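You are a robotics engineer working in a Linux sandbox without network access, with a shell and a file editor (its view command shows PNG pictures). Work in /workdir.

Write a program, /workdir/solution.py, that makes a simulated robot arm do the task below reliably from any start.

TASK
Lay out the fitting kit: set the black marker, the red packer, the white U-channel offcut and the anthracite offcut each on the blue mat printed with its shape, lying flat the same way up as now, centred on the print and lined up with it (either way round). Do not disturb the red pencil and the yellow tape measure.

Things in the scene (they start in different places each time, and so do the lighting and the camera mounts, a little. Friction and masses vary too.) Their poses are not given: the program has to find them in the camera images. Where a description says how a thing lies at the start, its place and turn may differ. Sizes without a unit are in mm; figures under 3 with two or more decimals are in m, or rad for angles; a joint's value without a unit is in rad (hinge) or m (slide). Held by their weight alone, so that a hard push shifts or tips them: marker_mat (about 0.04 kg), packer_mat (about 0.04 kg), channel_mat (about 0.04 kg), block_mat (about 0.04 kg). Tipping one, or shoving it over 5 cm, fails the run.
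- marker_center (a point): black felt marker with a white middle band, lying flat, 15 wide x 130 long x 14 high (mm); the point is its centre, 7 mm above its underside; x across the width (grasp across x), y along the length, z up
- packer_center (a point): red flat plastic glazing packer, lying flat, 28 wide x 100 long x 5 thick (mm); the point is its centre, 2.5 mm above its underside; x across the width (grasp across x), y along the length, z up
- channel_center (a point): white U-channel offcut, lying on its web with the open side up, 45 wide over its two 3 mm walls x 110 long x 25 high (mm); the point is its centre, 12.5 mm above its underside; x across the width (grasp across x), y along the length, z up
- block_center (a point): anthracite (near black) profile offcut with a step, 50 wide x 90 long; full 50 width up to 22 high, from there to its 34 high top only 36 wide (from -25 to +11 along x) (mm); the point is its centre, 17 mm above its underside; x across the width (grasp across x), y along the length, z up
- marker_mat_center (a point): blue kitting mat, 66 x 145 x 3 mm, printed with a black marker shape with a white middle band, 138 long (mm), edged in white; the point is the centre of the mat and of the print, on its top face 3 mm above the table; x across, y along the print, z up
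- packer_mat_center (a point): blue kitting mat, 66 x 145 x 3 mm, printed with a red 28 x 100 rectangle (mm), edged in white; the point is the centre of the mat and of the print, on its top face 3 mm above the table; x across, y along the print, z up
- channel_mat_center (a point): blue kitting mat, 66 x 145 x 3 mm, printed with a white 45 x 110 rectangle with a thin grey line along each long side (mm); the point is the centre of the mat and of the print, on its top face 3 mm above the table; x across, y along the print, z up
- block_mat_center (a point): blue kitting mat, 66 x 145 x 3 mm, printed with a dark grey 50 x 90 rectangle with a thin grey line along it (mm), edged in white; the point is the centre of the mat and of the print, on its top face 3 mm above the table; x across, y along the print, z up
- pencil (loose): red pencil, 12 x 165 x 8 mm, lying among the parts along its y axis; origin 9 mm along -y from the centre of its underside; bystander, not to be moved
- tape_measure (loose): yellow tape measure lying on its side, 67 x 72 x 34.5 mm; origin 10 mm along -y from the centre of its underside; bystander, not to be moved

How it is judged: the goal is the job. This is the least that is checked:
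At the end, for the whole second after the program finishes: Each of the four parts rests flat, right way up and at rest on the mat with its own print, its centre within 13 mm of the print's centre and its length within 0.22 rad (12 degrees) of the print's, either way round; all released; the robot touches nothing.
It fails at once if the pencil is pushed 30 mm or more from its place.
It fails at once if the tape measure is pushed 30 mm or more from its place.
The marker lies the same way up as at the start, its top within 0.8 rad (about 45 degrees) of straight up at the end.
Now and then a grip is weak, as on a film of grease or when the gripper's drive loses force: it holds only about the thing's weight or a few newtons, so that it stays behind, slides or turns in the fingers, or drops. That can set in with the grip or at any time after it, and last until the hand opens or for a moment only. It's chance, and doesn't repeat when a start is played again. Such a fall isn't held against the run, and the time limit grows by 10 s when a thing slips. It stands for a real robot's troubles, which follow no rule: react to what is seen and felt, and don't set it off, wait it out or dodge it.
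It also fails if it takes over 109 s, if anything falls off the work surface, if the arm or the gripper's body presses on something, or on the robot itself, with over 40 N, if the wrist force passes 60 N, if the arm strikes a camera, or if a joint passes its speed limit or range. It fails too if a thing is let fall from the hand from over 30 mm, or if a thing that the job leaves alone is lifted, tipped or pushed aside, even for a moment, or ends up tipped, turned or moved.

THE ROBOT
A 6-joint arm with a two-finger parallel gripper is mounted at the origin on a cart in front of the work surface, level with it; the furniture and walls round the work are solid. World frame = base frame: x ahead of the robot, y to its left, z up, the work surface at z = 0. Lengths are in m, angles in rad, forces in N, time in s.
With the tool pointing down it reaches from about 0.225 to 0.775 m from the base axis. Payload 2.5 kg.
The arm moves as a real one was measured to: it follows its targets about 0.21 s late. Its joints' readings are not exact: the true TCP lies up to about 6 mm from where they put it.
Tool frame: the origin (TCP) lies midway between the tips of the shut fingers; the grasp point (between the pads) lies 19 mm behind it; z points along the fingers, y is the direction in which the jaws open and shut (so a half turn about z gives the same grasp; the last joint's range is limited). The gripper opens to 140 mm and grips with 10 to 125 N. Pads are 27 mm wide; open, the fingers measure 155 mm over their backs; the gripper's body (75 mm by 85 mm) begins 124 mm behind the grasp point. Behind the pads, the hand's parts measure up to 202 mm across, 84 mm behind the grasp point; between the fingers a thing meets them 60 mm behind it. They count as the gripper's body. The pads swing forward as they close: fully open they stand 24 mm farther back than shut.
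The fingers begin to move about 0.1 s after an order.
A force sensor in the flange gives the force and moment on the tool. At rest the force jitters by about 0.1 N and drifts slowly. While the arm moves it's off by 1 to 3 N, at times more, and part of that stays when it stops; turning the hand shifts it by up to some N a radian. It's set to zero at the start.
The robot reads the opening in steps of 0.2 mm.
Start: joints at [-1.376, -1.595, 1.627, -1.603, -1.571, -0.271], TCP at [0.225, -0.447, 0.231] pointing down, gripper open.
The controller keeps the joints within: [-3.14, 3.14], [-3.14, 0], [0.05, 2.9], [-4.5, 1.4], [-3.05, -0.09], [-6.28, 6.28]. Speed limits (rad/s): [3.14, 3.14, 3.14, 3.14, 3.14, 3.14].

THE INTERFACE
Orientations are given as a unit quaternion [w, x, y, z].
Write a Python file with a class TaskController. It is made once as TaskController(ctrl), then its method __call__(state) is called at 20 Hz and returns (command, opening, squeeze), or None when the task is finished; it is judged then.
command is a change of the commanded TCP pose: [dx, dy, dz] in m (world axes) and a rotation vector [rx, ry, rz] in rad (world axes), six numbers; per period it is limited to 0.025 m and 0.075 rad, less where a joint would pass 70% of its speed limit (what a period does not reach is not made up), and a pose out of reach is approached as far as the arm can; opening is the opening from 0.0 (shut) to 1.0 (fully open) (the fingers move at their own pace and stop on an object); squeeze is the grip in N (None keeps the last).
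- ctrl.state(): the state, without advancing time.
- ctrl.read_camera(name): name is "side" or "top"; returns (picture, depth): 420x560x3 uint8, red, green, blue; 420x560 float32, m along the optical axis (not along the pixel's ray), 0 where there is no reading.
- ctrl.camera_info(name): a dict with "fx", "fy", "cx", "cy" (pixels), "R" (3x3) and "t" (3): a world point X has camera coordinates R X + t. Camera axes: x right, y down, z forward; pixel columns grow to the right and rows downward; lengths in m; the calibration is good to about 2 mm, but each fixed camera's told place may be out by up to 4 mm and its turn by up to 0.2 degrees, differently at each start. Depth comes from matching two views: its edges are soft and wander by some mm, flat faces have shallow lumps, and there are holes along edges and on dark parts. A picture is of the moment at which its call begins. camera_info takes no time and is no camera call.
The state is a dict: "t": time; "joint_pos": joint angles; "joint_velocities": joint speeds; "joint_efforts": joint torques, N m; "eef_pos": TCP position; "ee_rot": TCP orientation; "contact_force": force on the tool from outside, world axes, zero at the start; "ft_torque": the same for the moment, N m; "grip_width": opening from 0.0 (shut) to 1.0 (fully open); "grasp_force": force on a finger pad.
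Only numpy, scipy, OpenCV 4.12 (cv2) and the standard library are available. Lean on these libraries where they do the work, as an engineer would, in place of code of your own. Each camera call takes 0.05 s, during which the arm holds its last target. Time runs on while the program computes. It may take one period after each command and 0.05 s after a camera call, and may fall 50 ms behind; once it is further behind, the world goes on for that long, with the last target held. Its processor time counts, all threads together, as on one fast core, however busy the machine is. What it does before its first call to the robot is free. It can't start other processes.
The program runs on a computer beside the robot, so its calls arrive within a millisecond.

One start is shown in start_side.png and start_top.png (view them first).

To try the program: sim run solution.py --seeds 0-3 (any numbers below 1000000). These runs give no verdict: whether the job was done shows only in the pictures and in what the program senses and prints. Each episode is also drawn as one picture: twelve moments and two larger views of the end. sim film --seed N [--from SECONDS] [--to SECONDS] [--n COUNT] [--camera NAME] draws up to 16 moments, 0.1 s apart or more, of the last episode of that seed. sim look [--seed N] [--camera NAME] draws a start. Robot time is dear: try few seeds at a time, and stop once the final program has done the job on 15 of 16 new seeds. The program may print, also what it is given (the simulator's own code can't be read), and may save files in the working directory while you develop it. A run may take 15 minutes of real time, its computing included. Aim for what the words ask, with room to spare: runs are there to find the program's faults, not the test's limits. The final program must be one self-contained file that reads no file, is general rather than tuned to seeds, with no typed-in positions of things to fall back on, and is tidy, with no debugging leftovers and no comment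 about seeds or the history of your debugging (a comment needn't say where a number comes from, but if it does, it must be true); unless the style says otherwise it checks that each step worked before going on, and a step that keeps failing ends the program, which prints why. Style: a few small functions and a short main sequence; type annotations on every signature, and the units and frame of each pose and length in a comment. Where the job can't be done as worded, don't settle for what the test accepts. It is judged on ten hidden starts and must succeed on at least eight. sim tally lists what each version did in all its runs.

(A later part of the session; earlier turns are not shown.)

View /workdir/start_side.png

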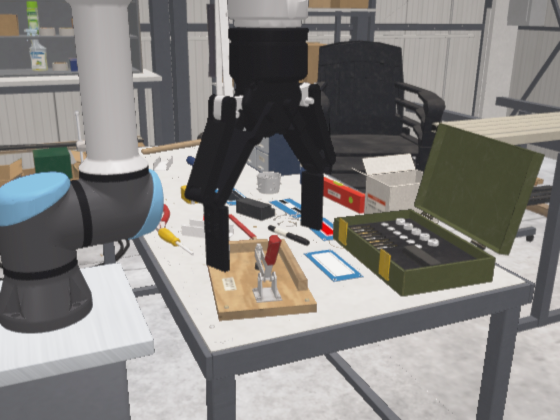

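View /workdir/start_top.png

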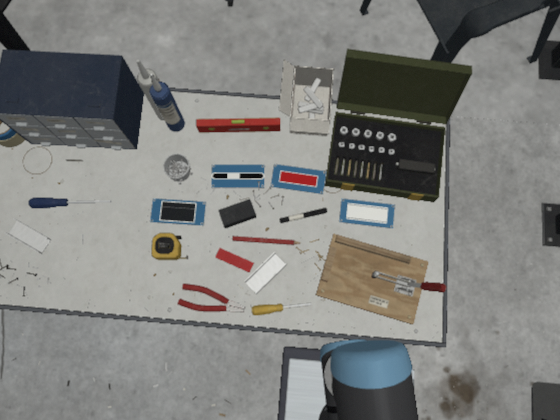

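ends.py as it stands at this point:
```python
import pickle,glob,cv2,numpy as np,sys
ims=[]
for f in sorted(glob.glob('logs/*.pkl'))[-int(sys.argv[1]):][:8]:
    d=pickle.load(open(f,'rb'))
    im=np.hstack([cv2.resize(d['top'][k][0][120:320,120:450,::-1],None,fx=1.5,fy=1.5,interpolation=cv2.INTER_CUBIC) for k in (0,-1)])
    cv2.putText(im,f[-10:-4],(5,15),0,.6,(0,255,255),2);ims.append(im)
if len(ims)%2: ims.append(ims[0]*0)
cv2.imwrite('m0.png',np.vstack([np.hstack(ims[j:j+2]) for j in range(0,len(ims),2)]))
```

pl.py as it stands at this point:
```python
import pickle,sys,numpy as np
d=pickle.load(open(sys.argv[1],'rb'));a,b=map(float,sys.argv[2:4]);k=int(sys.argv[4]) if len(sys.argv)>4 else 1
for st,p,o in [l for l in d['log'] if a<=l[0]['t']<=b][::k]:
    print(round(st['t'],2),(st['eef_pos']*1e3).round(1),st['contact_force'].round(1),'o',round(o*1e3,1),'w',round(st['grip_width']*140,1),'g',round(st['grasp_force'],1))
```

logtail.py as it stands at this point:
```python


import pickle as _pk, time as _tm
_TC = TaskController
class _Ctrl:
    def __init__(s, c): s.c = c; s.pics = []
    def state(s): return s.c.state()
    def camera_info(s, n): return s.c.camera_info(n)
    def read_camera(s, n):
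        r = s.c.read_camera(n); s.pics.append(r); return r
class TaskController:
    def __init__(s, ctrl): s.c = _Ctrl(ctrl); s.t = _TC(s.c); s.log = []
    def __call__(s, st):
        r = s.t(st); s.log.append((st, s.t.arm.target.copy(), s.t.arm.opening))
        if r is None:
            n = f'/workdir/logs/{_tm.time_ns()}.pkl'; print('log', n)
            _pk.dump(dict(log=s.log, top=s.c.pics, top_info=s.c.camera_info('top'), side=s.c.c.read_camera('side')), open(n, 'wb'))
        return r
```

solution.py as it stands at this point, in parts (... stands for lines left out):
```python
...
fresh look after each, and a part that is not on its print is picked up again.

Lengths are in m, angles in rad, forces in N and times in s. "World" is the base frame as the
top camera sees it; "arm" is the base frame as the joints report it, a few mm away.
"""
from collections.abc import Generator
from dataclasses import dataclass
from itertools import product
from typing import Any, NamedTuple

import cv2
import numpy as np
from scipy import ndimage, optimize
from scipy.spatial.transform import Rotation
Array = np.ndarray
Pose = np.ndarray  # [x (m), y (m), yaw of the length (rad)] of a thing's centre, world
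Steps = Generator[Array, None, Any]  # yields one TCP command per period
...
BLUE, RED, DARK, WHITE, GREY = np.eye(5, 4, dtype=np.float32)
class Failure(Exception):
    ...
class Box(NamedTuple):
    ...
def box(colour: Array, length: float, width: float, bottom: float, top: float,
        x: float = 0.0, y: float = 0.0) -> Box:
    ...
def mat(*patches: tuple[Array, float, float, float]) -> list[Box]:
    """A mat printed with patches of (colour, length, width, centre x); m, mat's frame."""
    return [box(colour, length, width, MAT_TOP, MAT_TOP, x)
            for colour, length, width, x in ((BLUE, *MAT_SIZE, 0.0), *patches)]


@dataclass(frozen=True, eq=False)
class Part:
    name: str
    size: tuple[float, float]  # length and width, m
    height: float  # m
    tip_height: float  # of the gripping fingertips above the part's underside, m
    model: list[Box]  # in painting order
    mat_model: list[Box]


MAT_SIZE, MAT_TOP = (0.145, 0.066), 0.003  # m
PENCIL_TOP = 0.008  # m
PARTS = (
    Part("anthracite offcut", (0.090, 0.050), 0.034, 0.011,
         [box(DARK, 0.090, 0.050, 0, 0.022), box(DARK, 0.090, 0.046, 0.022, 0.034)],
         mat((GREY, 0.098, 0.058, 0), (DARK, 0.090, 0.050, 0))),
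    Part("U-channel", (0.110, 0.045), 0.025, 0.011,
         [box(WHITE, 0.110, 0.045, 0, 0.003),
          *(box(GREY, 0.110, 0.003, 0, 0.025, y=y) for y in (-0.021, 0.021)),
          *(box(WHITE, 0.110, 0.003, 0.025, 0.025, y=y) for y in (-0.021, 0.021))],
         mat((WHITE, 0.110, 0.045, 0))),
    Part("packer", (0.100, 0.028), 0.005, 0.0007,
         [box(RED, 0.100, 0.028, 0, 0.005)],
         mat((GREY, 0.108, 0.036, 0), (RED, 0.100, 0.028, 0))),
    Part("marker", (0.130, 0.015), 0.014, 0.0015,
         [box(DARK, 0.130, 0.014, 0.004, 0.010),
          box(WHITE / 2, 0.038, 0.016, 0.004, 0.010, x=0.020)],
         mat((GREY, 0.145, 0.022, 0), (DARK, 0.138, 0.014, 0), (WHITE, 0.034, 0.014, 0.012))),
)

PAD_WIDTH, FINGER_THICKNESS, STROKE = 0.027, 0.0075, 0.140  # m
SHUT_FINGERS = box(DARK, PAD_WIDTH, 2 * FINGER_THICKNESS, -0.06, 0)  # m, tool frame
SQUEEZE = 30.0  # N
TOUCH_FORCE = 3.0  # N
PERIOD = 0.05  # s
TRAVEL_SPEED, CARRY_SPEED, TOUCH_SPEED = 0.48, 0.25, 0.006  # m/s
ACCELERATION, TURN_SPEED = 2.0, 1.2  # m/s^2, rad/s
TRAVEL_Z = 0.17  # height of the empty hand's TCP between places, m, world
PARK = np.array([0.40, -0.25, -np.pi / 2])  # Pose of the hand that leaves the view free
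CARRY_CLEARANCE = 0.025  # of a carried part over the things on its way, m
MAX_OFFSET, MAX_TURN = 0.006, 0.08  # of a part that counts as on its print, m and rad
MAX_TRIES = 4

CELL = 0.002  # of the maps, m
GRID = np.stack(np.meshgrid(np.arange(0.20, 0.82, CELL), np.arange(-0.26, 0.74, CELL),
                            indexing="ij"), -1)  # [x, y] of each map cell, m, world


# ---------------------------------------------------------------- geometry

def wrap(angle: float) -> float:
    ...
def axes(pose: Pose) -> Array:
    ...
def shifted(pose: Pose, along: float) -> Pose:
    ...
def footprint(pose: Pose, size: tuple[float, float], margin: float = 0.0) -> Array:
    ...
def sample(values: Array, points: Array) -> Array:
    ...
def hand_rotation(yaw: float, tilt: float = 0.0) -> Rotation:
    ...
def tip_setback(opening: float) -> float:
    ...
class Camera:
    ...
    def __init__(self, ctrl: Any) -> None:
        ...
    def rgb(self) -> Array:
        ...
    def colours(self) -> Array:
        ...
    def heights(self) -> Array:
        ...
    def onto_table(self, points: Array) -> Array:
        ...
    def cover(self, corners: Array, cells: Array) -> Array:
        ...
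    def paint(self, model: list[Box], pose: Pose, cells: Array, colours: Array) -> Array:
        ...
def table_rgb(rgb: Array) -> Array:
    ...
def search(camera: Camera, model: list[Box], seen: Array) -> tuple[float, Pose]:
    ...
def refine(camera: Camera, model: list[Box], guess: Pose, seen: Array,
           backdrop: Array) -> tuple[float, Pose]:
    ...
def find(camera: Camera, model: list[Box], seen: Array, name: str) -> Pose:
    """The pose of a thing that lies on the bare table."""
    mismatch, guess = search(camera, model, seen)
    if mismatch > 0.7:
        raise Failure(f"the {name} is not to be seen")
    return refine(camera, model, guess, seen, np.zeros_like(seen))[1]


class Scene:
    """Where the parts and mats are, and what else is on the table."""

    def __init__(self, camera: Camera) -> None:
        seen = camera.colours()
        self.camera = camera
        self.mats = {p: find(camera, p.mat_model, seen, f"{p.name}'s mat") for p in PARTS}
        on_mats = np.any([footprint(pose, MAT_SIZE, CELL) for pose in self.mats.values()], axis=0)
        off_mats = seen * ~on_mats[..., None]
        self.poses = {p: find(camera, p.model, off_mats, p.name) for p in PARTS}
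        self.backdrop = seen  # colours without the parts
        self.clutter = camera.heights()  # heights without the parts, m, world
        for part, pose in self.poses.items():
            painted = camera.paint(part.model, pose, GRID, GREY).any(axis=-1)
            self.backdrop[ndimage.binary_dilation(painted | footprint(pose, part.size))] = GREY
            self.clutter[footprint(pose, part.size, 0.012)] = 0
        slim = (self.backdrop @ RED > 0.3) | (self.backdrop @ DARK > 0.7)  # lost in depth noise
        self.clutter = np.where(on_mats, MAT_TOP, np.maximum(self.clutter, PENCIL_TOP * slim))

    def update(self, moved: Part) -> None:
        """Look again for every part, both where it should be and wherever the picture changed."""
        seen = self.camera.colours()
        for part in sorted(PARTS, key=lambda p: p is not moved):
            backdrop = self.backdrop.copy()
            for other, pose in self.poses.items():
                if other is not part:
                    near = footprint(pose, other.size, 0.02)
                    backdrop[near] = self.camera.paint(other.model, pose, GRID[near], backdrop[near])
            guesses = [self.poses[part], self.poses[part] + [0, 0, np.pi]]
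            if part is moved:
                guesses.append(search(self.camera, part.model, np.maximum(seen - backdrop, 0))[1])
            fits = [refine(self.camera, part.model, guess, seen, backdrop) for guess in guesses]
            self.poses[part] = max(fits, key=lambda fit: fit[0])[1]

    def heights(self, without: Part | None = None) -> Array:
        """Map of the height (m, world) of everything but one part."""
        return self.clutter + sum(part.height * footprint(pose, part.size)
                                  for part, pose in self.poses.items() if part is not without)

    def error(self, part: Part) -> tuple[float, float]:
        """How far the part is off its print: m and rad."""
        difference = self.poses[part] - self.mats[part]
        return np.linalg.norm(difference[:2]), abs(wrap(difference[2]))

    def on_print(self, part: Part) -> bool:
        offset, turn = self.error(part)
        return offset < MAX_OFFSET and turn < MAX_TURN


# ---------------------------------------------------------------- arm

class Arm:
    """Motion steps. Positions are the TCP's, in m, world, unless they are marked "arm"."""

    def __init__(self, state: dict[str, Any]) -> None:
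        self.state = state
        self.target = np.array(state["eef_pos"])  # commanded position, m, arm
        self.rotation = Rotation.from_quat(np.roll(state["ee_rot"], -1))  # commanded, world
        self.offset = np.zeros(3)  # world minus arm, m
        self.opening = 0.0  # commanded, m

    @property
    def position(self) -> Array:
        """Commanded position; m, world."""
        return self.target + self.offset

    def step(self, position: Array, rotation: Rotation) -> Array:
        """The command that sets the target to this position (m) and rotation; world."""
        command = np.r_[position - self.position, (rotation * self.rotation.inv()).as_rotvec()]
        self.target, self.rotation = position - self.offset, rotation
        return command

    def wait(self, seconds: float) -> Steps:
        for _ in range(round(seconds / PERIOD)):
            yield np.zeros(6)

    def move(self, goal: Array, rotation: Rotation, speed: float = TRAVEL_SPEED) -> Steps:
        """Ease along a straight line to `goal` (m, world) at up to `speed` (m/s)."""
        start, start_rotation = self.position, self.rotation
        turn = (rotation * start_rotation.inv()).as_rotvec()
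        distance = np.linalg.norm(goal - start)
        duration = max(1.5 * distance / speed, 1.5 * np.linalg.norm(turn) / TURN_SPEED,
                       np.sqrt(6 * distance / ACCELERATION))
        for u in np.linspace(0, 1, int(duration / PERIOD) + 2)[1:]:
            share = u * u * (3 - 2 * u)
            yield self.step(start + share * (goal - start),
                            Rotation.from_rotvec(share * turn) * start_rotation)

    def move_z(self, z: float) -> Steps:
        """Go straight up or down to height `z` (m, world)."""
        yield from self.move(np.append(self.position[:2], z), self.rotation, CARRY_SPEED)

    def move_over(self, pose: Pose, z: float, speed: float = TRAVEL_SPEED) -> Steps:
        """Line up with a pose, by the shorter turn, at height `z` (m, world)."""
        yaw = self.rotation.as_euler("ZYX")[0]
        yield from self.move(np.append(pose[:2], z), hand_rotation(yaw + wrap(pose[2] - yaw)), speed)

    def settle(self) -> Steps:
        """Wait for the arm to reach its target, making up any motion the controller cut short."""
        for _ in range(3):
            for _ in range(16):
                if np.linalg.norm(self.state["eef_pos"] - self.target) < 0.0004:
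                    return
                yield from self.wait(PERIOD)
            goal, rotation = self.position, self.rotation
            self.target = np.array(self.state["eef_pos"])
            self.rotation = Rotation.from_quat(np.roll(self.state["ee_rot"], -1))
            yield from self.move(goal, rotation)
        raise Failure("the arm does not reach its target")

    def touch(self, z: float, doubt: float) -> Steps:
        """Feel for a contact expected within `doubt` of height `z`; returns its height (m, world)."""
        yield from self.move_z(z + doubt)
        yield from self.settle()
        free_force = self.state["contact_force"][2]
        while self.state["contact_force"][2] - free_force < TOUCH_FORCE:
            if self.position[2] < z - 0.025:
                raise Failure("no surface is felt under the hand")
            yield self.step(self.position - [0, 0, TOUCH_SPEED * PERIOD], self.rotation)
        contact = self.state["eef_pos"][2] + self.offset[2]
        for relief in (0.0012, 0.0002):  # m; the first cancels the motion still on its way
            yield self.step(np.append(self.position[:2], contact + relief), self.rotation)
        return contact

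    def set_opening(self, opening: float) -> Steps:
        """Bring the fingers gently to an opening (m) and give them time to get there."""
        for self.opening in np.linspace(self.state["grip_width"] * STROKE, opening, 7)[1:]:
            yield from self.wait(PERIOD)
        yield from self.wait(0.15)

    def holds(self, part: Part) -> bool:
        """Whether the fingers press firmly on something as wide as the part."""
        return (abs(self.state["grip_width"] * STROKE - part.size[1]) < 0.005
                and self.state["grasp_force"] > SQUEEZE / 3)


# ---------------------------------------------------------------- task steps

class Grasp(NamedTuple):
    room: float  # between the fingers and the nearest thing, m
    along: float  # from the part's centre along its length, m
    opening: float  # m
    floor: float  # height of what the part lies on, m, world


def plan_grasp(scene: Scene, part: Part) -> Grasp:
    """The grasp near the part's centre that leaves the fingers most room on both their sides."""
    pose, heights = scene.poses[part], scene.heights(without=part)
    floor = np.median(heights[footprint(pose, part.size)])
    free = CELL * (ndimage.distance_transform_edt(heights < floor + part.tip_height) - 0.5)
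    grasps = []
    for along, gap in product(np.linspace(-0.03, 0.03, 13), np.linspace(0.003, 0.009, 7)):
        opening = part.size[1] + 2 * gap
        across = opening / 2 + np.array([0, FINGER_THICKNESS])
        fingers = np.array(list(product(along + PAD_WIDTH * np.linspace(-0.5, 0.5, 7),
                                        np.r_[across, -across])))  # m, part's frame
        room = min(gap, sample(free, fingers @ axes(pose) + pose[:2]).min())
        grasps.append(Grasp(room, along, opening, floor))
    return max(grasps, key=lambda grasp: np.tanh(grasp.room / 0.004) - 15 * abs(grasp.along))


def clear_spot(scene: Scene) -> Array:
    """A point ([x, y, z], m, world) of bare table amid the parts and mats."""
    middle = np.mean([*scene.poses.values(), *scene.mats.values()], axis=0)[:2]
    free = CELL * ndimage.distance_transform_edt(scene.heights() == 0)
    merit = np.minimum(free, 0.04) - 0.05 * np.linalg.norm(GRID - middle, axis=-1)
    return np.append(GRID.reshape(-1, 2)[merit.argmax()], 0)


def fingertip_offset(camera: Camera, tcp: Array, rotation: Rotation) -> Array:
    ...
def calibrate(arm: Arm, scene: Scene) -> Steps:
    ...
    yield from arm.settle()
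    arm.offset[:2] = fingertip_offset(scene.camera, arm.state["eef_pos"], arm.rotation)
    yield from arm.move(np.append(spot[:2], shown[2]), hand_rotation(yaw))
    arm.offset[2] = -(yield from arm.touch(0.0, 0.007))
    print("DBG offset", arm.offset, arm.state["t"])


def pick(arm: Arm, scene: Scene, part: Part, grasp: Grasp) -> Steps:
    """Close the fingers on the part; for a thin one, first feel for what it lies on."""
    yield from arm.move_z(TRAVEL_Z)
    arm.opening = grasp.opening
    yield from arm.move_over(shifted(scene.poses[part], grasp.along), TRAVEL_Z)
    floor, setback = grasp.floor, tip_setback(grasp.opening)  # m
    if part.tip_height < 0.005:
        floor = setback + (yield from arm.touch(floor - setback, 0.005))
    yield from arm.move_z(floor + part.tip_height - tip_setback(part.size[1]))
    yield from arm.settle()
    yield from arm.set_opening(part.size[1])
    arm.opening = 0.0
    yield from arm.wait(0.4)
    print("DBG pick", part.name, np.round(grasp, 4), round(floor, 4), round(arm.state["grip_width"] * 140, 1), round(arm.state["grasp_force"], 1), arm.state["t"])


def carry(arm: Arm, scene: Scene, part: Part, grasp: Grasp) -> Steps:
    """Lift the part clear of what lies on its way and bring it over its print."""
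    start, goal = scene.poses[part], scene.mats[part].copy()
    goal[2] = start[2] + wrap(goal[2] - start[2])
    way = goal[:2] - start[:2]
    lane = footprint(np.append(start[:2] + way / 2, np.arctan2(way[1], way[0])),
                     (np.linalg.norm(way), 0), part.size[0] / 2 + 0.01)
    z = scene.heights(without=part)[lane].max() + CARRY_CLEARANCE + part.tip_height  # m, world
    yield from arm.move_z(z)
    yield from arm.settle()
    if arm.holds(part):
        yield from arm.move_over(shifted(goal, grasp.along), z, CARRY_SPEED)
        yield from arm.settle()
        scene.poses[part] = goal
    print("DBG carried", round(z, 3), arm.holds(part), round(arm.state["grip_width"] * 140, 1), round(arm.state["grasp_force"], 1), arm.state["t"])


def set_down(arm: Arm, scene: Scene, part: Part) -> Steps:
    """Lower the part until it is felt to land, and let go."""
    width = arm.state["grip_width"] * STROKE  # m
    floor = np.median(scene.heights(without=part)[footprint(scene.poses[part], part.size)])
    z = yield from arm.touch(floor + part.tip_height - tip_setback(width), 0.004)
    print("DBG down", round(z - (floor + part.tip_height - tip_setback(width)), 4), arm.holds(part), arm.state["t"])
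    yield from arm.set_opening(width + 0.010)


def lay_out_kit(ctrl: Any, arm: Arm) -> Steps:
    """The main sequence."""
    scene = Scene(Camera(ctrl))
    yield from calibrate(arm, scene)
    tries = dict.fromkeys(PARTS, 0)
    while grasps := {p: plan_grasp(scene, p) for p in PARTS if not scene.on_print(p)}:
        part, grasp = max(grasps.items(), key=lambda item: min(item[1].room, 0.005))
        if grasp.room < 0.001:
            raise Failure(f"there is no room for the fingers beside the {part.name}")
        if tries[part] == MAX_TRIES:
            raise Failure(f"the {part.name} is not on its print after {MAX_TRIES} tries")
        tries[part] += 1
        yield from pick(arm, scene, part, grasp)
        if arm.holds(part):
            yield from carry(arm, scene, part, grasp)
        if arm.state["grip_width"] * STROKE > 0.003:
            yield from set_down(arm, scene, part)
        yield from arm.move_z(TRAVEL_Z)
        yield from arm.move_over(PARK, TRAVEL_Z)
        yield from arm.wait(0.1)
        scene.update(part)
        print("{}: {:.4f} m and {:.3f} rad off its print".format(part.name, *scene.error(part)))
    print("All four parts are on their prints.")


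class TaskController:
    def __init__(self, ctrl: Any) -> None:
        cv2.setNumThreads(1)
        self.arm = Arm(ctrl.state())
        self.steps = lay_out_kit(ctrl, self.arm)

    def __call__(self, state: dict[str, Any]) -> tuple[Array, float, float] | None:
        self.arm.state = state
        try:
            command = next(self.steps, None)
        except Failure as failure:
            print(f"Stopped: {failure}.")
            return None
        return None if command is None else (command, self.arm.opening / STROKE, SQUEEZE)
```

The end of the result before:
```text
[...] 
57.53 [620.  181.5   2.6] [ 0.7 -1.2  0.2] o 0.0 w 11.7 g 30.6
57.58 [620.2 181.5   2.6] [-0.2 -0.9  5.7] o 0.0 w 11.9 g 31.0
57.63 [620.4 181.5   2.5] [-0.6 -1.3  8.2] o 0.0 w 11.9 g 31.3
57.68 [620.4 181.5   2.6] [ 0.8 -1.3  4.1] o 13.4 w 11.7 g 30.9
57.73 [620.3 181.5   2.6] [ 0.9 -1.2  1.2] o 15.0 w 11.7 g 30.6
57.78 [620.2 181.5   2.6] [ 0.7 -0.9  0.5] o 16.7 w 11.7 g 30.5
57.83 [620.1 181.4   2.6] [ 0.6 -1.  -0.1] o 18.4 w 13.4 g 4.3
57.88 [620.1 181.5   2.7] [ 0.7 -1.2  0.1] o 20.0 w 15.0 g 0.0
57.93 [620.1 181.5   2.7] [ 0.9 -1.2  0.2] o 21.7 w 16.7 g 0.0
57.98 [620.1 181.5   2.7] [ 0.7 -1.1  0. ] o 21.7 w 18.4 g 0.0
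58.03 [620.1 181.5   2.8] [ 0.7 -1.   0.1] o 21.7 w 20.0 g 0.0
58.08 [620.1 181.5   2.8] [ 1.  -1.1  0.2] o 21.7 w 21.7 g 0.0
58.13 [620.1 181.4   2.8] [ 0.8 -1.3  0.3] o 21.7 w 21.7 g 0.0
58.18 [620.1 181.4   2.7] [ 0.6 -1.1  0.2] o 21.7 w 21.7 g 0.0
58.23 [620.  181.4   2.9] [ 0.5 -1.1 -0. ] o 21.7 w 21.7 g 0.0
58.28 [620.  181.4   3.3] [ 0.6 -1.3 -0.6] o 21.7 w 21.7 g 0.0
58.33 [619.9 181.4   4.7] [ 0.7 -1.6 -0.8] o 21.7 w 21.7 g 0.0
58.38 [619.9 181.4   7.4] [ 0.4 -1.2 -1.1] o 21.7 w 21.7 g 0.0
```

```bash
cd /workdir; python3 - <<'E'
s=open('solution.py').read()
def rep(a,b):
    global s
    assert s.count(a)==1,a
    s=s.replace(a,b)
rep("    tip_height: float  # of the gripping fingertips above the part's underside, m","    tip_heights: tuple[float, ...]  # allowed for the fingertips above the part's underside, m")
rep("0.034, 0.011,","0.034, (0.005, 0.011),");rep("0.025, 0.011,","0.025, (0.005, 0.011),");rep("0.005, 0.0007,","0.005, (0.0006,),");rep("0.014, 0.0015,","0.014, (0.001,),")
rep("TRAVEL_SPEED, CARRY_SPEED, TOUCH_SPEED = 0.48, 0.25, 0.006","TRAVEL_SPEED, CARRY_SPEED, LOWER_SPEED, TOUCH_SPEED = 0.48, 0.25, 0.02, 0.006")
rep("SQUEEZE = 30.0","SQUEEZE = 25.0")
rep('''    def touch(self, z: float, doubt: float) -> Steps:
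        """Feel for a contact expected within `doubt` of height `z`; returns its height (m, world)."""
        yield from self.move_z(z + doubt)
''','''    def touch(self, z: float, doubt: float, overhang: float = 0.0) -> Steps:
        """Go down until a contact is felt, and return the TCP's height there (m, world).

        It is expected within `doubt` (m) of height `z` (m, world), or up to `overhang` (m) sooner.
        """
        yield from self.move_z(z + doubt + overhang)
''')
rep('''            yield self.step(self.position - [0, 0, TOUCH_SPEED * PERIOD], self.rotation)
''','''            speed = LOWER_SPEED if self.position[2] > z + doubt else TOUCH_SPEED
            yield self.step(self.position - [0, 0, speed * PERIOD], self.rotation)
''')
rep('''    def step(self,''','''    @property
    def width(self) -> float:
        """Measured opening, m."""
        return self.state["grip_width"] * STROKE

    def step(self,''')
rep('np.linspace(self.state["grip_width"] * STROKE, opening','np.linspace(self.width, opening')
a=s.index("    def holds(");b=s.index("# ---------------------------------------------------------------- task steps")
s=s[:a]+'''    def is_empty(self) -> bool:
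        """Whether the fingers have shut on nothing."""
        return self.width < 0.004

    def holds_firmly(self) -> bool:
        return not self.is_empty() and self.state["grasp_force"] > SQUEEZE / 3


'''+s[b:]
rep('''    opening: float  # m
''','''    opening: float  # m
    tip_height: float  # of the fingertips above the part's underside, m
''')
a=s.index("def plan_grasp(");b=s.index("def clear_spot(")
s=s[:a]+'''def plan_grasp(scene: Scene, part: Part) -> Grasp:
    """A deep grasp near the part's centre that leaves the fingers room on both their sides."""
    pose, heights = scene.poses[part], scene.heights(without=part)
    floor = np.median(heights[footprint(pose, part.size)])
    grasps = []
    for tip_height in part.tip_heights:
        free = CELL * (ndimage.distance_transform_edt(heights < floor + tip_height) - 0.5)  # m
        for along, gap in product(np.linspace(-0.03, 0.03, 13), np.linspace(0.003, 0.009, 7)):
            opening = part.size[1] + 2 * gap
            across = opening / 2 + np.array([0, FINGER_THICKNESS])
            fingers = np.array(list(product(along + PAD_WIDTH * np.linspace(-0.5, 0.5, 7),
                                            np.r_[across, -across])))  # m, part's frame
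            room = min(gap, sample(free, fingers @ axes(pose) + pose[:2]).min())
            grasps.append(Grasp(room, along, opening, tip_height, floor))
    return max(grasps, key=lambda g: np.tanh(g.room / 0.004) - 15 * (abs(g.along) + g.tip_height))


'''+s[b:]
a=s.index("def pick(");b=s.index("class TaskController")
s=s[:a]+'''def pick(arm: Arm, scene: Scene, part: Part, grasp: Grasp) -> Steps:
    """Close the fingers on the part; for a thin one, first feel for what it lies on."""
    yield from arm.move_z(TRAVEL_Z)
    arm.opening = grasp.opening
    yield from arm.move_over(shifted(scene.poses[part], grasp.along), TRAVEL_Z)
    floor, setback = grasp.floor, tip_setback(grasp.opening)  # m
    if grasp.tip_height < 0.003:
        floor = setback + (yield from arm.touch(floor - setback, 0.005))
    yield from arm.move_z(floor + grasp.tip_height - tip_setback(part.size[1]))
    yield from arm.settle()
    yield from arm.set_opening(part.size[1])
    arm.opening = 0.0
    yield from arm.wait(0.4)
    print("DBG pick", part.name, np.round(grasp, 4).tolist(), round(floor, 4), round(arm.width * 1e3, 1), round(arm.state["grasp_force"], 1), arm.state["t"])


def carry(arm: Arm, scene: Scene, part: Part, grasp: Grasp) -> Steps:
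    """Lift the part clear of what lies on its way and, if the grip holds, take it over its print."""
    start = scene.poses[part]
    way = scene.mats[part] - start  # [m, m, rad], world
    way[2] = wrap(way[2])
    lane = footprint(np.append((start + way / 2)[:2], np.arctan2(way[1], way[0])),
                     (np.linalg.norm(way[:2]), 0), part.size[0] / 2 + 0.01)
    z = scene.heights(without=part)[lane].max() + CARRY_CLEARANCE + grasp.tip_height  # m, world
    yield from arm.move_z(z)
    yield from arm.settle()
    if not arm.holds_firmly():
        print("DBG lost at lift")
        return
    trail = [start] * LOSS_DELAY  # poses the part was sent through
    lifted = arm.rotation
    for command in chain(arm.move_over(shifted(start + way, grasp.along), z, CARRY_SPEED),
                         arm.settle()):
        yield command
        if arm.is_empty():
            scene.poses[part] = trail[-LOSS_DELAY]
            print("DBG lost in carry", scene.poses[part], z)
            return
        yaw = start[2] + (arm.rotation * lifted.inv()).as_rotvec()[2]
        trail.append(shifted(np.append(arm.position[:2], yaw), -grasp.along))
    scene.poses[part] = start + way


def set_down(arm: Arm, scene: Scene, part: Part, grasp: Grasp) -> Steps:
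    """Lower the part, which may have slid in the fingers, until it is felt to land; let go."""
    floor = np.median(scene.heights(without=part)[footprint(scene.poses[part], part.size)])
    z = yield from arm.touch(floor + grasp.tip_height - tip_setback(arm.width), 0.003, 0.02)
    print("DBG down", round(z - (floor + grasp.tip_height - tip_setback(arm.width)), 4), round(arm.width * 1e3, 1), round(arm.state["grasp_force"], 1), arm.state["t"])
    if not arm.is_empty():
        yield from arm.set_opening(max(arm.width, part.size[1]) + 0.008)


def lay_out_kit(ctrl: Any, arm: Arm) -> Steps:
    """The main sequence."""
    scene = Scene(Camera(ctrl))
    yield from calibrate(arm, scene)
    tries = dict.fromkeys(PARTS, 0)
    while grasps := {p: plan_grasp(scene, p) for p in PARTS if not scene.on_print(p)}:
        part, grasp = max(grasps.items(), key=lambda item: min(item[1].room, 0.005))
        if grasp.room < 0.001:
            raise Failure(f"there is no room for the fingers beside the {part.name}")
        if tries[part] == MAX_TRIES:
            raise Failure(f"the {part.name} is not on its print after {MAX_TRIES} tries")
        tries[part] += 1
        yield from pick(arm, scene, part, grasp)
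        if arm.holds_firmly():
            yield from carry(arm, scene, part, grasp)
        if not arm.is_empty():
            yield from set_down(arm, scene, part, grasp)
        yield from arm.move_z(TRAVEL_Z)
        yield from arm.move_over(PARK, TRAVEL_Z)
        yield from arm.wait(0.1)
        scene.update(part)
        print("{}: {:.4f} m and {:.3f} rad off its print".format(part.name, *scene.error(part)))
    print("All four parts are on their prints.")


'''+s[b:]
rep("import product","import chain, product")
rep("MAX_TRIES = 4\n","MAX_TRIES = 4\nLOSS_DELAY = 7  # periods from commanding a pose to feeling that the part was dropped there\n")
open('solution.py','w').write(s)
t=open('logtail.py').read()
t=t.replace("            n = f'/workdir","""            weak = [round(st['t'], 2) for k, (st, p, o) in enumerate(s.log) if k > 150 and all(l[2] == 0 for l in s.log[k-5:k+1]) and st['grip_width'] > .03 and st['grasp_force'] < 12]
            print('weak', weak[:3], weak[-3:], len(weak))
            n = f'/workdir""")
open('logtail.py','w').write(t)
E
cat solution.py logtail.py > dev.py; sim run dev.py --seeds 8-11; python3 ends.py 4
```

View /workdir/m0.png

```text
seed 8: ran (66.47 s, 4.17 s of it while the program computed)
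  peaks (forces smoothed over 0.04 s; joint_speed as a share of its limit): {'wrist_N': 18.37, 'joint_speed': 0.56}
  printed:
    DBG calib [ 0.00564844 -0.00490781] 0.001958368578925729 [0.39496051 0.26724615 0.06031379]
    DBG offset [ 0.00540864 -0.00469946  0.00228445] 9.7417
    DBG pick anthracite offcut [0.009, 0.0, 0.068, 0.005, 0.0] 0.0 48.9 25.4 13.9917
    DBG down -0.0 49.1 18.7 20.3417
    anthracite offcut: 0.0031 m and 0.017 rad off its print
    DBG pick U-channel [0.009, 0.0, 0.063, 0.005, 0.0] 0.0 43.9 25.3 26.9333
    DBG down 0.0003 43.9 25.2 32.4833
    U-channel: 0.0013 m and 0.005 rad off its print
    DBG pick packer [0.009, 0.0, 0.046, 0.0006, 0.0] 0.0001 26.2 24.7 42.425
    DBG down 0.0003 26.2 24.7 47.675
    packer: 0.0003 m and 0.012 rad off its print
    DBG pick marker [0.009, 0.0, 0.033, 0.001, 0.0] 0.0002 12.0 25.9 56.675
    DBG down 0.0004 12.0 26.0 61.675
    marker: 0.0018 m and 0.013 rad off its print
    All four parts are on their prints.
    weak [] [] 0
    log /workdir/logs/1799215479508444889.pkl
seed 9: ran (76.58 s, 4.73 s of it while the program computed)
  peaks (forces smoothed over 0.04 s; joint_speed as a share of its limit): {'wrist_N': 16.88, 'joint_speed': 0.68}
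  printed:
    DBG calib [ 0.0108   -0.003075] 0.0023870940785855055 [0.49636682 0.20726466 0.06034061]
    DBG offset [ 0.0103438  -0.00294511  0.00225245] 9.6917
    DBG pick anthracite offcut [0.009, 0.0, 0.068, 0.005, 0.0] 0.0 49.8 5.4 13.6417
    DBG down 0.0164 39.1 7.7 14.9917
    anthracite offcut: 0.1053 m and 0.148 rad off its print
    DBG pick anthracite offcut [0.009, 0.0, 0.068, 0.005, 0.0] 0.0 48.9 26.2 22.925
    DBG down 0.0003 48.9 26.1 27.225
    anthracite offcut: 0.0020 m and 0.001 rad off its print
    DBG pick U-channel [0.009, 0.015, 0.063, 0.005, 0.0] 0.0 43.9 25.5 35.125
    DBG down 0.0003 43.9 25.3 40.775
    U-channel: 0.0009 m and 0.007 rad off its print
    DBG pick packer [0.009, 0.0, 0.046, 0.0006, 0.0] 0.0001 26.2 24.8 50.9333
    DBG down 0.0002 26.2 25.3 56.5833
    packer: 0.0022 m and 0.021 rad off its print
    DBG pick marker [0.009, 0.0, 0.033, 0.001, 0.0] 0.0001 12.0 26.1 64.9083
    DBG down 0.0003 12.0 26.2 71.6583
    marker: 0.0039 m and 0.007 rad off its print
    All four parts are on their prints.
    weak [13.64, 13.69, 13.74] [14.84, 14.89, 14.94] 27
    log /workdir/logs/1799215488332882161.pkl
seed 10: ran (66.22 s, 4.07 s of it while the program computed)
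  peaks (forces smoothed over 0.04 s; joint_speed as a share of its limit): {'wrist_N': 19.36, 'joint_speed': 0.54}
  printed:
    DBG calib [ 0.00712324 -0.00118945] 0.001873573288321495 [0.40517535 0.25340981 0.06034268]
    DBG offset [ 0.00682334 -0.00113938  0.00228918] 9.5083
    DBG pick anthracite offcut [0.009, 0.0, 0.068, 0.005, 0.0] 0.0 48.8 26.5 13.6083
    DBG down 0.0003 48.8 26.6 18.4083
    anthracite offcut: 0.0033 m and 0.003 rad off its print
    DBG pick U-channel [0.009, 0.0, 0.063, 0.005, 0.0] 0.0 43.9 25.3 26.2917
    DBG down 0.0002 43.9 25.2 32.3417
    U-channel: 0.0016 m and 0.012 rad off its print
    DBG pick packer [0.009, 0.0, 0.046, 0.0006, 0.0] 0.0002 26.2 24.6 41.25
    DBG down 0.0005 26.2 24.7 46.4
    packer: 0.0003 m and 0.011 rad off its print
    DBG pick marker [0.009, 0.0, 0.033, 0.001, 0.0] 0.0002 12.0 26.0 56.0417
    DBG down 0.0037 11.5 32.5 61.9917
    marker: 0.0032 m and 0.002 rad off its print
    All four parts are on their prints.
    weak [56.89, 56.94] [56.89, 56.94] 2
    log /workdir/logs/1799215482029918623.pkl
seed 11: ran (66.0 s, 4.2 s of it while the program computed)
  peaks (forces smoothed over 0.04 s; joint_speed as a share of its limit): {'wrist_N': 18.51, 'joint_speed': 0.45}
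  printed:
    DBG calib [-0.00061017 -0.00495535] 0.002086358843371272 [0.44664048 0.17299952 0.06031776]
    DBG offset [-0.00058389 -0.00474192  0.00228087] 9.3833
    DBG pick anthracite offcut [0.009, 0.0, 0.068, 0.005, 0.0] 0.0 48.9 26.1 13.5333
    DBG down 0.0079 48.3 34.4 18.3333
    anthracite offcut: 0.0029 m and 0.003 rad off its print
    DBG pick U-channel [0.009, 0.0, 0.063, 0.005, 0.0] 0.0 43.9 25.2 25.9
    DBG down 0.0002 43.9 25.1 30.8
    U-channel: 0.0009 m and 0.002 rad off its print
    DBG pick packer [0.009, 0.0, 0.046, 0.0006, 0.0] 0.0002 26.2 25.0 40.2833
    DBG down 0.0003 26.2 25.2 46.8833
    packer: 0.0025 m and 0.028 rad off its print
    DBG pick marker [0.009, 0.0, 0.033, 0.001, 0.0] 0.0001 12.0 26.0 54.7167
    DBG down 0.0004 12.0 26.1 60.3667
    marker: 0.0010 m and 0.002 rad off its print
    All four parts are on their prints.
    weak [14.18] [14.18] 1
    log /workdir/logs/1799215479298244409.pkl
seed 8 drawn, picture: /workdir/pics/film_21_8.png
seed 9 drawn, picture: /workdir/pics/film_21_9.png
seed 10 drawn, picture: /workdir/pics/film_21_10.png
seed 11 drawn, picture: /workdir/pics/film_21_11.png
4 run
```

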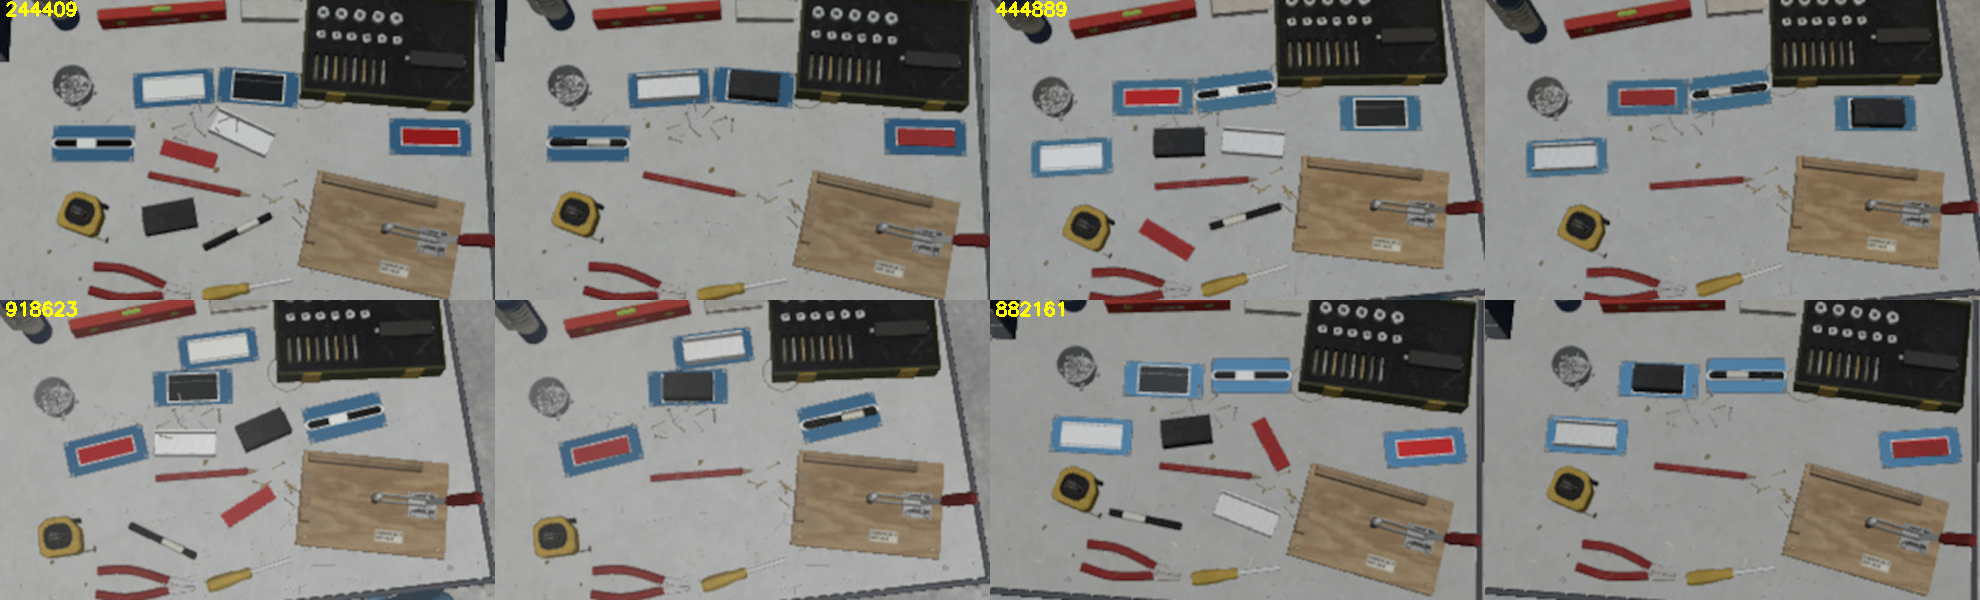

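```bash
cd /workdir; cat > t3.py <<'E'
import pickle,glob,cv2,numpy as np,sys
import solution as S
class C:
    def __init__(s,d): s.d=d;s.k=-1
    def camera_info(s,n): return s.d[n+'_info']
    def read_camera(s,n): s.k+=1; return s.d[n][s.k if s.k<3 else -1]
for f in sorted(glob.glob('logs/*.pkl'))[-int(sys.argv[1]):]:
    d=pickle.load(open(f,'rb'));c=C(d);cam=S.Camera(c);sc=S.Scene(cam)
    for p in S.PARTS: sc.poses[p]=sc.mats[p].copy()
    for p in S.PARTS: sc.update(p)
    b=cam.rgb()/cam.table_rgb;c.k=-1;a=cam.rgb()/cam.table_rgb
    # bystander motion: ECC alignment of first and last picture around pencil and tape
    red=(sc.backdrop[...,1]>.3).astype('u1');n,l,st,ce=cv2.connectedComponentsWithStats(red)
    pen=[k for k in range(1,n) if (lambda r:min(r)<9 and 65<max(r)<90)(cv2.minAreaRect(np.argwhere(l==k).astype('f'))[1])]
    yel=((a[...,1]-a[...,2]>.35)&(S.GRID[...,1]>.33)&(S.GRID[...,0]<.7))
    mv=[]
    for m in (l==pen[0],yel):
        m=cv2.dilate(m.astype('u1'),np.ones((5,5)))
        W=cv2.findTransformECC(a[...,2].copy(),b[...,2].copy(),np.eye(2,3,dtype='f'),cv2.MOTION_EUCLIDEAN,(3,50,1e-5),m,1)[1]
        q=np.argwhere(m)[:,::-1];mv.append(round(float(np.linalg.norm(q@W[:,:2].T+W[:,2]-q,axis=1).max()*2),2))
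    print(f[-10:-4],*[(np.r_[(sc.poses[p]-sc.mats[p])[:2]*1e3,np.degrees(sc.error(p)[1])]).round(1) for p in S.PARTS],'pencil,tape mm',mv)
E
python3 t3.py 6;  python3 pl.py logs/1799215479508444889.pkl 14 21 4; python3 pl.py logs/1799215482029918623.pkl 56.7 57.2;  python3 pl.py logs/1799215482029918623.pkl 30 33.5 3
```

```bash
cd /workdir; sim film --seed 10 --from 32 --to 32.9 --n 2 --camera side
```

```text
768456 [-2.2 -1.4  0.2] [ 1.  -1.3  0.7] [ 0.  -0.5  0.5] [-0.3  2.   0.5] pencil,tape mm [0.03, 0.17]
877398 [-3.1 -0.9  0.2] [-0.8 -3.1  0.6] [-0.7  1.1  0.6] [-1.3 -0.7  0.7] pencil,tape mm [0.03, 0.03]
244409 [-2.8 -0.6  0.2] [ 0.9 -0.3  0.1] [-1.6 -1.9  1.6] [-0.5  0.9  0.1] pencil,tape mm [0.03, 0.03]
444889 [-3.  -0.4  1. ] [0.  1.3 0.3] [-0.2  0.3  0.7] [-1.1 -1.5  0.8] pencil,tape mm [0.02, 0.02]
14.04 [516.3 286.9   1. ] [-3.   3.7  2.2] o 0.0 w 48.9 g 25.4
14.24 [515.8 286.7   8.9] [-1.9  3.3 -3.2] o 0.0 w 49.1 g 19.7
14.44 [516.5 286.9  44.2] [-1.9  3.4 -1.9] o 0.0 w 49.1 g 19.6
14.64 [516.7 287.   74.9] [-3.1  2.8 -0.9] o 0.0 w 49.1 g 19.6
14.84 [516.2 286.8  82.2] [-3.2  3.7 -2.3] o 0.0 w 49.1 g 19.6
15.04 [516.1 286.8  83.3] [-2.6  3.5 -1.8] o 0.0 w 49.1 g 19.6
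15.24 [516.1 285.8  83.5] [-2.9  4.  -1.9] o 0.0 w 49.1 g 19.6
15.44 [516.8 275.8  83.5] [-3.2  4.7 -1.1] o 0.0 w 49.1 g 19.6
15.64 [518.6 252.6  83.5] [-2.3  4.8 -0.7] o 0.0 w 49.1 g 19.6
15.84 [521.2 218.2  83.6] [-3.1  3.3 -1.9] o 0.0 w 49.1 g 19.6
16.04 [524.3 175.7  83.6] [-3.4  3.  -1. ] o 0.0 w 49.1 g 19.6
16.24 [527.7 128.3  83.6] [-2.5  3.3 -1.1] o 0.0 w 49.1 g 19.6
16.44 [531.2  79.2  83.6] [-3.1  4.3 -1.6] o 0.0 w 49.1 g 19.6
16.64 [534.4  31.9  83.6] [-3.2  3.7 -2.3] o 0.0 w 49.1 g 19.6
16.84 [537.2 -10.5  83.5] [-2.7  3.6 -1.8] o 0.0 w 49.1 g 19.6
17.04 [539.3 -44.8  83.5] [-2.8  4.1 -0.5] o 0.0 w 49.1 g 19.6
17.24 [540.7 -67.5  83.5] [-3.   3.5 -0.4] o 0.0 w 49.1 g 19.6
17.44 [541.1 -76.4  83.5] [-2.8  3.8 -1.5] o 0.0 w 49.1 g 19.6
17.64 [541.2 -78.1  83.5] [-3.1  4.  -1.5] o 0.0 w 49.1 g 19.6
17.84 [541.4 -78.4  80.4] [-2.4  4.5 -0.7] o 0.0 w 49.1 g 19.6
18.04 [541.6 -78.5  57. ] [-2.4  4.1 -1. ] o 0.0 w 49.1 g 19.6
18.24 [541.2 -78.3  33.6] [-2.3  3.3 -1.8] o 0.0 w 49.1 g 19.6
18.44 [541.2 -78.3  27.8] [-2.6  3.5 -1.3] o 0.0 w 49.1 g 19.6
18.64 [541.2 -78.4  26.8] [-2.6  3.8 -1.1] o 0.0 w 49.1 g 19.6
18.84 [541.3 -78.4  24.4] [-3.   4.  -0.9] o 0.0 w 49.1 g 19.6
19.04 [541.2 -78.4  20.7] [-3.   3.3 -0.9] o 0.0 w 49.1 g 19.6
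19.24 [541.2 -78.3  16.7] [-3.   4.3 -0.9] o 0.0 w 49.1 g 19.6
19.44 [541.2 -78.4  12.7] [-2.9  4.1 -0.5] o 0.0 w 49.1 g 19.6
19.64 [541.2 -78.4   8.8] [-2.9  4.2 -0.9] o 0.0 w 49.1 g 19.6
19.84 [541.2 -78.4   6.4] [-3.1  3.9 -1. ] o 0.0 w 49.1 g 19.6
20.04 [541.2 -78.4   5. ] [-3.1  4.  -1.1] o 0.0 w 49.1 g 19.6
20.24 [541.3 -78.4   3.9] [-3.5  3.8  2. ] o 0.0 w 49.1 g 18.8
20.44 [541.2 -78.4   3.8] [-3.3  3.6 -1.2] o 53.5 w 49.1 g 18.7
20.64 [541.3 -78.4   4. ] [-3.   3.5 -0.1] o 58.0 w 54.9 g 0.0
20.84 [541.3 -78.4   4. ] [-3.1  3.5  0.1] o 58.0 w 57.9 g 0.0
56.74 [341.6 338.5  67.8] [1.7 2.4 0. ] o 0.0 w 12.0 g 25.8
56.79 [341.5 338.4  69.7] [ 2.   2.4 -0.1] o 0.0 w 12.0 g 25.8
56.84 [341.4 338.3  70.9] [ 1.7  2.5 -0.1] o 0.0 w 12.0 g 25.8
56.89 [341.3 338.3  71.6] [ 1.8  2.1 -0.4] o 0.0 w 13.4 g 4.5
56.94 [341.3 338.3  72.1] [ 1.4  2.4 -0.6] o 0.0 w 13.5 g 1.8
56.99 [341.3 338.2  72.3] [ 1.9  2.1 -0.6] o 0.0 w 11.5 g 31.7
57.04 [341.2 338.2  72.5] [ 1.9  2.2 -0.8] o 0.0 w 11.5 g 31.7
57.09 [341.2 338.2  72.6] [ 2.1  2.2 -0.7] o 0.0 w 11.5 g 31.7
57.14 [341.3 338.1  72.7] [ 2.   2.2 -0.5] o 0.0 w 11.5 g 31.7
57.19 [341.4 337.9  72.7] [ 1.9  2.4 -0.4] o 0.0 w 11.5 g 31.7
30.04 [683.3 204.2  68.8] [-0.4  0.7  0.8] o 0.0 w 43.9 g 25.0
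30.19 [682.8 204.2  42.8] [ 2.1  2.  -2.6] o 0.0 w 43.9 g 25.0
30.34 [682.6 204.2  31.3] [ 0.9  0.8 -1.7] o 0.0 w 43.9 g 25.0
30.49 [682.6 204.2  28.2] [ 0.6  1.2 -0.4] o 0.0 w 43.9 g 25.0
30.64 [682.6 204.2  27.5] [ 0.4  1.1 -0.5] o 0.0 w 43.9 g 25.0
30.79 [682.7 204.2  26.4] [ 0.3  0.9 -0.4] o 0.0 w 43.9 g 25.0
30.94 [682.7 204.2  24. ] [ 0.5  1.2 -0.4] o 0.0 w 43.9 g 25.0
31.09 [682.6 204.2  21.2] [ 0.5  1.5 -0.6] o 0.0 w 43.9 g 25.0
31.24 [682.6 204.2  18.2] [ 0.4  1.  -0.8] o 0.0 w 43.9 g 25.0
31.39 [682.6 204.2  15.2] [ 0.7  1.7 -0.6] o 0.0 w 43.9 g 25.0
31.54 [682.6 204.2  12.2] [-0.   0.5 -0.4] o 0.0 w 43.9 g 25.0
31.69 [682.6 204.2   9.3] [ 0.7  1.3 -0.6] o 0.0 w 43.9 g 25.0
31.84 [682.6 204.2   7.3] [ 0.9  1.3 -0.4] o 0.0 w 43.9 g 25.0
31.99 [682.6 204.2   6.1] [ 0.8  1.  -0.6] o 0.0 w 43.9 g 25.0
32.14 [682.6 204.2   5.2] [ 0.5  1.3 -0.5] o 0.0 w 43.9 g 25.0
32.29 [682.8 204.2   4.5] [-0.8  0.8  5.9] o 0.0 w 43.9 g 25.5
32.44 [682.7 204.2   4.7] [ 0.2  0.8 -0. ] o 48.5 w 43.9 g 25.0
32.59 [682.7 204.2   4.7] [0.4 1.2 0.1] o 53.0 w 48.4 g 0.0
32.74 [682.7 204.2   4.8] [0.1 1.  0.2] o 53.0 w 52.9 g 0.0
32.89 [682.7 204.2   4.9] [0.4 1.  0.2] o 53.0 w 52.9 g 0.0
33.04 [682.5 204.1   9.3] [ 0.1  1.5 -1.5] o 53.0 w 52.9 g 0.0
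33.19 [682.7 204.2  25.7] [-0.1  0.8 -1.7] o 53.0 w 52.9 g 0.0
33.34 [683.  204.2  53.3] [-0.3  2.6 -0.6] o 53.0 w 52.9 g 0.0
33.49 [683.4 204.2  87.1] [ 1.3  2.  -0. ] o 53.0 w 52.9 g 0.0
Traceback (most recent call last):
  File "/workdir/t3.py", line 19, in <module>
    W=cv2.findTransformECC(a[...,2].copy(),b[...,2].copy(),np.eye(2,3,dtype='f'),cv2.MOTION_EUCLIDEAN,(3,50,1e-5),m,1)[1]
      ~~~~~~~~~~~~~~~~~~~~^^^^^^^^^^^^^^^^^^^^^^^^^^^^^^^^^^^^^^^^^^^^^^^^^^^^^^^^^^^^^^^^^^^^^^^^^^^^^^^^^^^^^^^^^^^^
cv2.error: OpenCV(4.12.0) /io/opencv/modules/video/src/ecc.cpp:589: error: (-7:Iterations do not converge) The algorithm stopped before its convergence. The correlation is going to be minimized. Images may be uncorrelated or non-overlapped in function 'findTransformECC'
```

```text
picture: /workdir/pics/part_0_10.png
```

View /workdir/pics/part_0_10.png

```bash
cd /workdir; python3 - <<'E'
t=open('t3.py').read()
a=t.index("        W=cv2");b=t.index("    print(f[")
t=t[:a]+"""        gx,gy=np.gradient(a[...,2]);k=m>0;e=(b-a)[...,2][k];e-=np.median(e)
        mv.append(round(float(2*np.sqrt((e**2).sum()/(gx[k]**2+gy[k]**2).sum())),2))
"""+t[b:]
open('t3.py','w').write(t)
import pickle,numpy as np,solution as S
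class C:
    def __init__(s,d): s.d=d;s.k=-1
    def camera_info(s,n): return s.d[n+'_info']
    def read_camera(s,n): s.k+=1; return s.d[n][s.k]
sc=S.Scene(S.Camera(C(pickle.load(open('logs/1799215482029918623.pkl','rb')))))
np.set_printoptions(linewidth=220)
print(S.GRID[0,160:280:6,1].round(2))
for i in range(245,290,3): print(S.GRID[i,0,0].round(3),(sc.clutter[i,160:280:6]*1e3).astype(int))
print(sc.mats.values())
print((sc.clutter[60:90:3,10:120:6]*1e3).astype(int))
E
python3 t3.py 6
```

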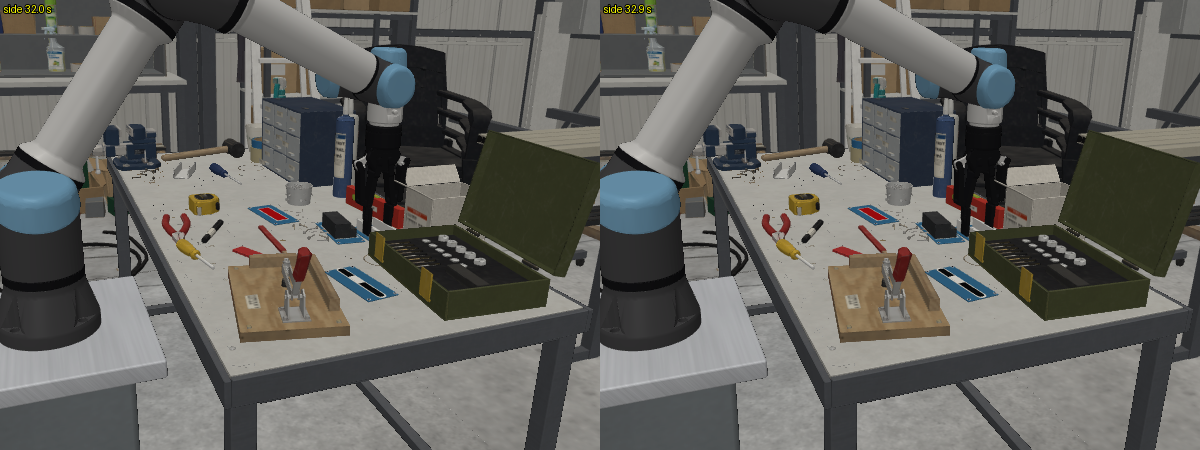

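```text
[0.06 0.07 0.08 0.1  0.11 0.12 0.13 0.14 0.16 0.17 0.18 0.19 0.2  0.22 0.23 0.24 0.25 0.26 0.28 0.29]
0.69 [ 8 27 28 16  0  0  3  3  3  3  3  3  3  3  3  3  3  3  3  0]
0.696 [ 8 30 28 18  0  0  3  3  3  3  3  3  3  3  3  3  3  3  3  0]
0.702 [ 8 29 29 22  0  0  3  3  3  3  3  3  3  3  3  3  3  3  3  0]
0.708 [29 28 30 26  0  0  3  3  3  3  3  3  3  3  3  3  3  3  3  0]
0.714 [29 30 33 26  0  0  3  3  3  3  3  3  3  3  3  3  3  3  3  0]
0.72 [30 32 32 28  0  0  3  3  3  3  3  3  3  3  3  3  3  3  3  0]
0.726 [ 32  33  33  30   0 117   3   3   3 124 123 122   0   0   0   0   0   0   0   0]
0.732 [ 33  33  34  31   0 116 119 117 118 122 122 121 118   0   0   0   0   0   0   0]
0.738 [ 32  33  36  29   0 112 113 113 117 118 120 119 113   0   0   0   0   0   0   0]
0.744 [ 33  32  33  28  35 108 112 110 108 113 115 115 113   0   0   0   0   0   0   0]
0.75 [ 36  31  33  33  95  99 111  17 105 108 110 110 109   0   0   0   0   0   0   0]
0.756 [ 36  31  31  36  88  94   0   0   0 103 107 107 103   0   0   0   0   0   0   0]
0.762 [35 33 30 36  8 90  8  0  8 99 98 98  0  0  0  0 36 32 35 36]
0.768 [ 34  34  31  32   0  84   0   0   0   0   0   0  87  65 126  10  43  43  41  41]
0.774 [ 34   8   8  27  59  74   0   0  77   0  80   0   0 115 126  25  41  42  39  37]
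dict_values([array([0.62101504, 0.25664845, 1.4902727 ]), array([0.68955595, 0.20305089, 1.60485736]), array([0.52104969, 0.42400759, 1.710424  ]), array([ 0.53321681, -0.01092418,  1.69141163])])
[[  0   8   0   0   0   0   0   0  14  15  14  13  13  14  17  19  17  15  12]
 [  0   8   0   0   0   0   0  12  14  15  15  14  14  16  17  19  16  12  12]
 [  0   8   0   0   0   0   0  12  18  15  17  14  15  16  17  17  15  11  10]
 [  0   8   0   0   0   0   0 126  21  22  20  18  16  16  17  17  15  11  11]
 [  0   8   0   0   0 142 137 121  28  35  30  21  18  17  15  16  14  13  13]
 [  0   8   0   0   0   0 143 125  75  41  47  31  21  18  16  16  14  13  13]
 [  0   8   8   8   8   8   8   0  79  52  49  35  28  19  16  11  14  15  15]
 [  0   8   8   8   8   8   8  71  64  55  47  38  34  30  17  12  13  17  18]
 [  0   8   8   8   8   8   0  41  42  53  47  36  34  35  33  35  22  21  21]
 [  0   8   0   0  18  16  19  29  33  38  43  32  32  33   0  40  56  40  23]]
768456 [-2.2 -1.4  0.2] [ 1.  -1.3  0.7] [ 0.  -0.5  0.5] [-0.3  2.   0.5] pencil,tape mm [0.07, 0.12]
877398 [-3.1 -0.9  0.2] [-0.8 -3.1  0.6] [-0.7  1.1  0.6] [-1.3 -0.7  0.7] pencil,tape mm [0.07, 0.1]
244409 [-2.8 -0.6  0.2] [ 0.9 -0.3  0.1] [-1.6 -1.9  1.6] [-0.5  0.9  0.1] pencil,tape mm [0.08, 0.11]
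444889 [-3.  -0.4  1. ] [0.  1.3 0.3] [-0.2  0.3  0.7] [-1.1 -1.5  0.8] pencil,tape mm [0.07, 0.11]
918623 [-3.2 -0.9  0.3] [-0.9 -1.3  0.6] [ 0.1 -0.2  0.6] [-1.5 -2.8  0.1] pencil,tape mm [0.09, 0.11]
882161 [-1.5 -1.3  0. ] [0.3 0.8 0.4] [-2.1 -0.6  1.2] [-0.9 -3.8  0.4] pencil,tape mm [0.07, 0.12]
```

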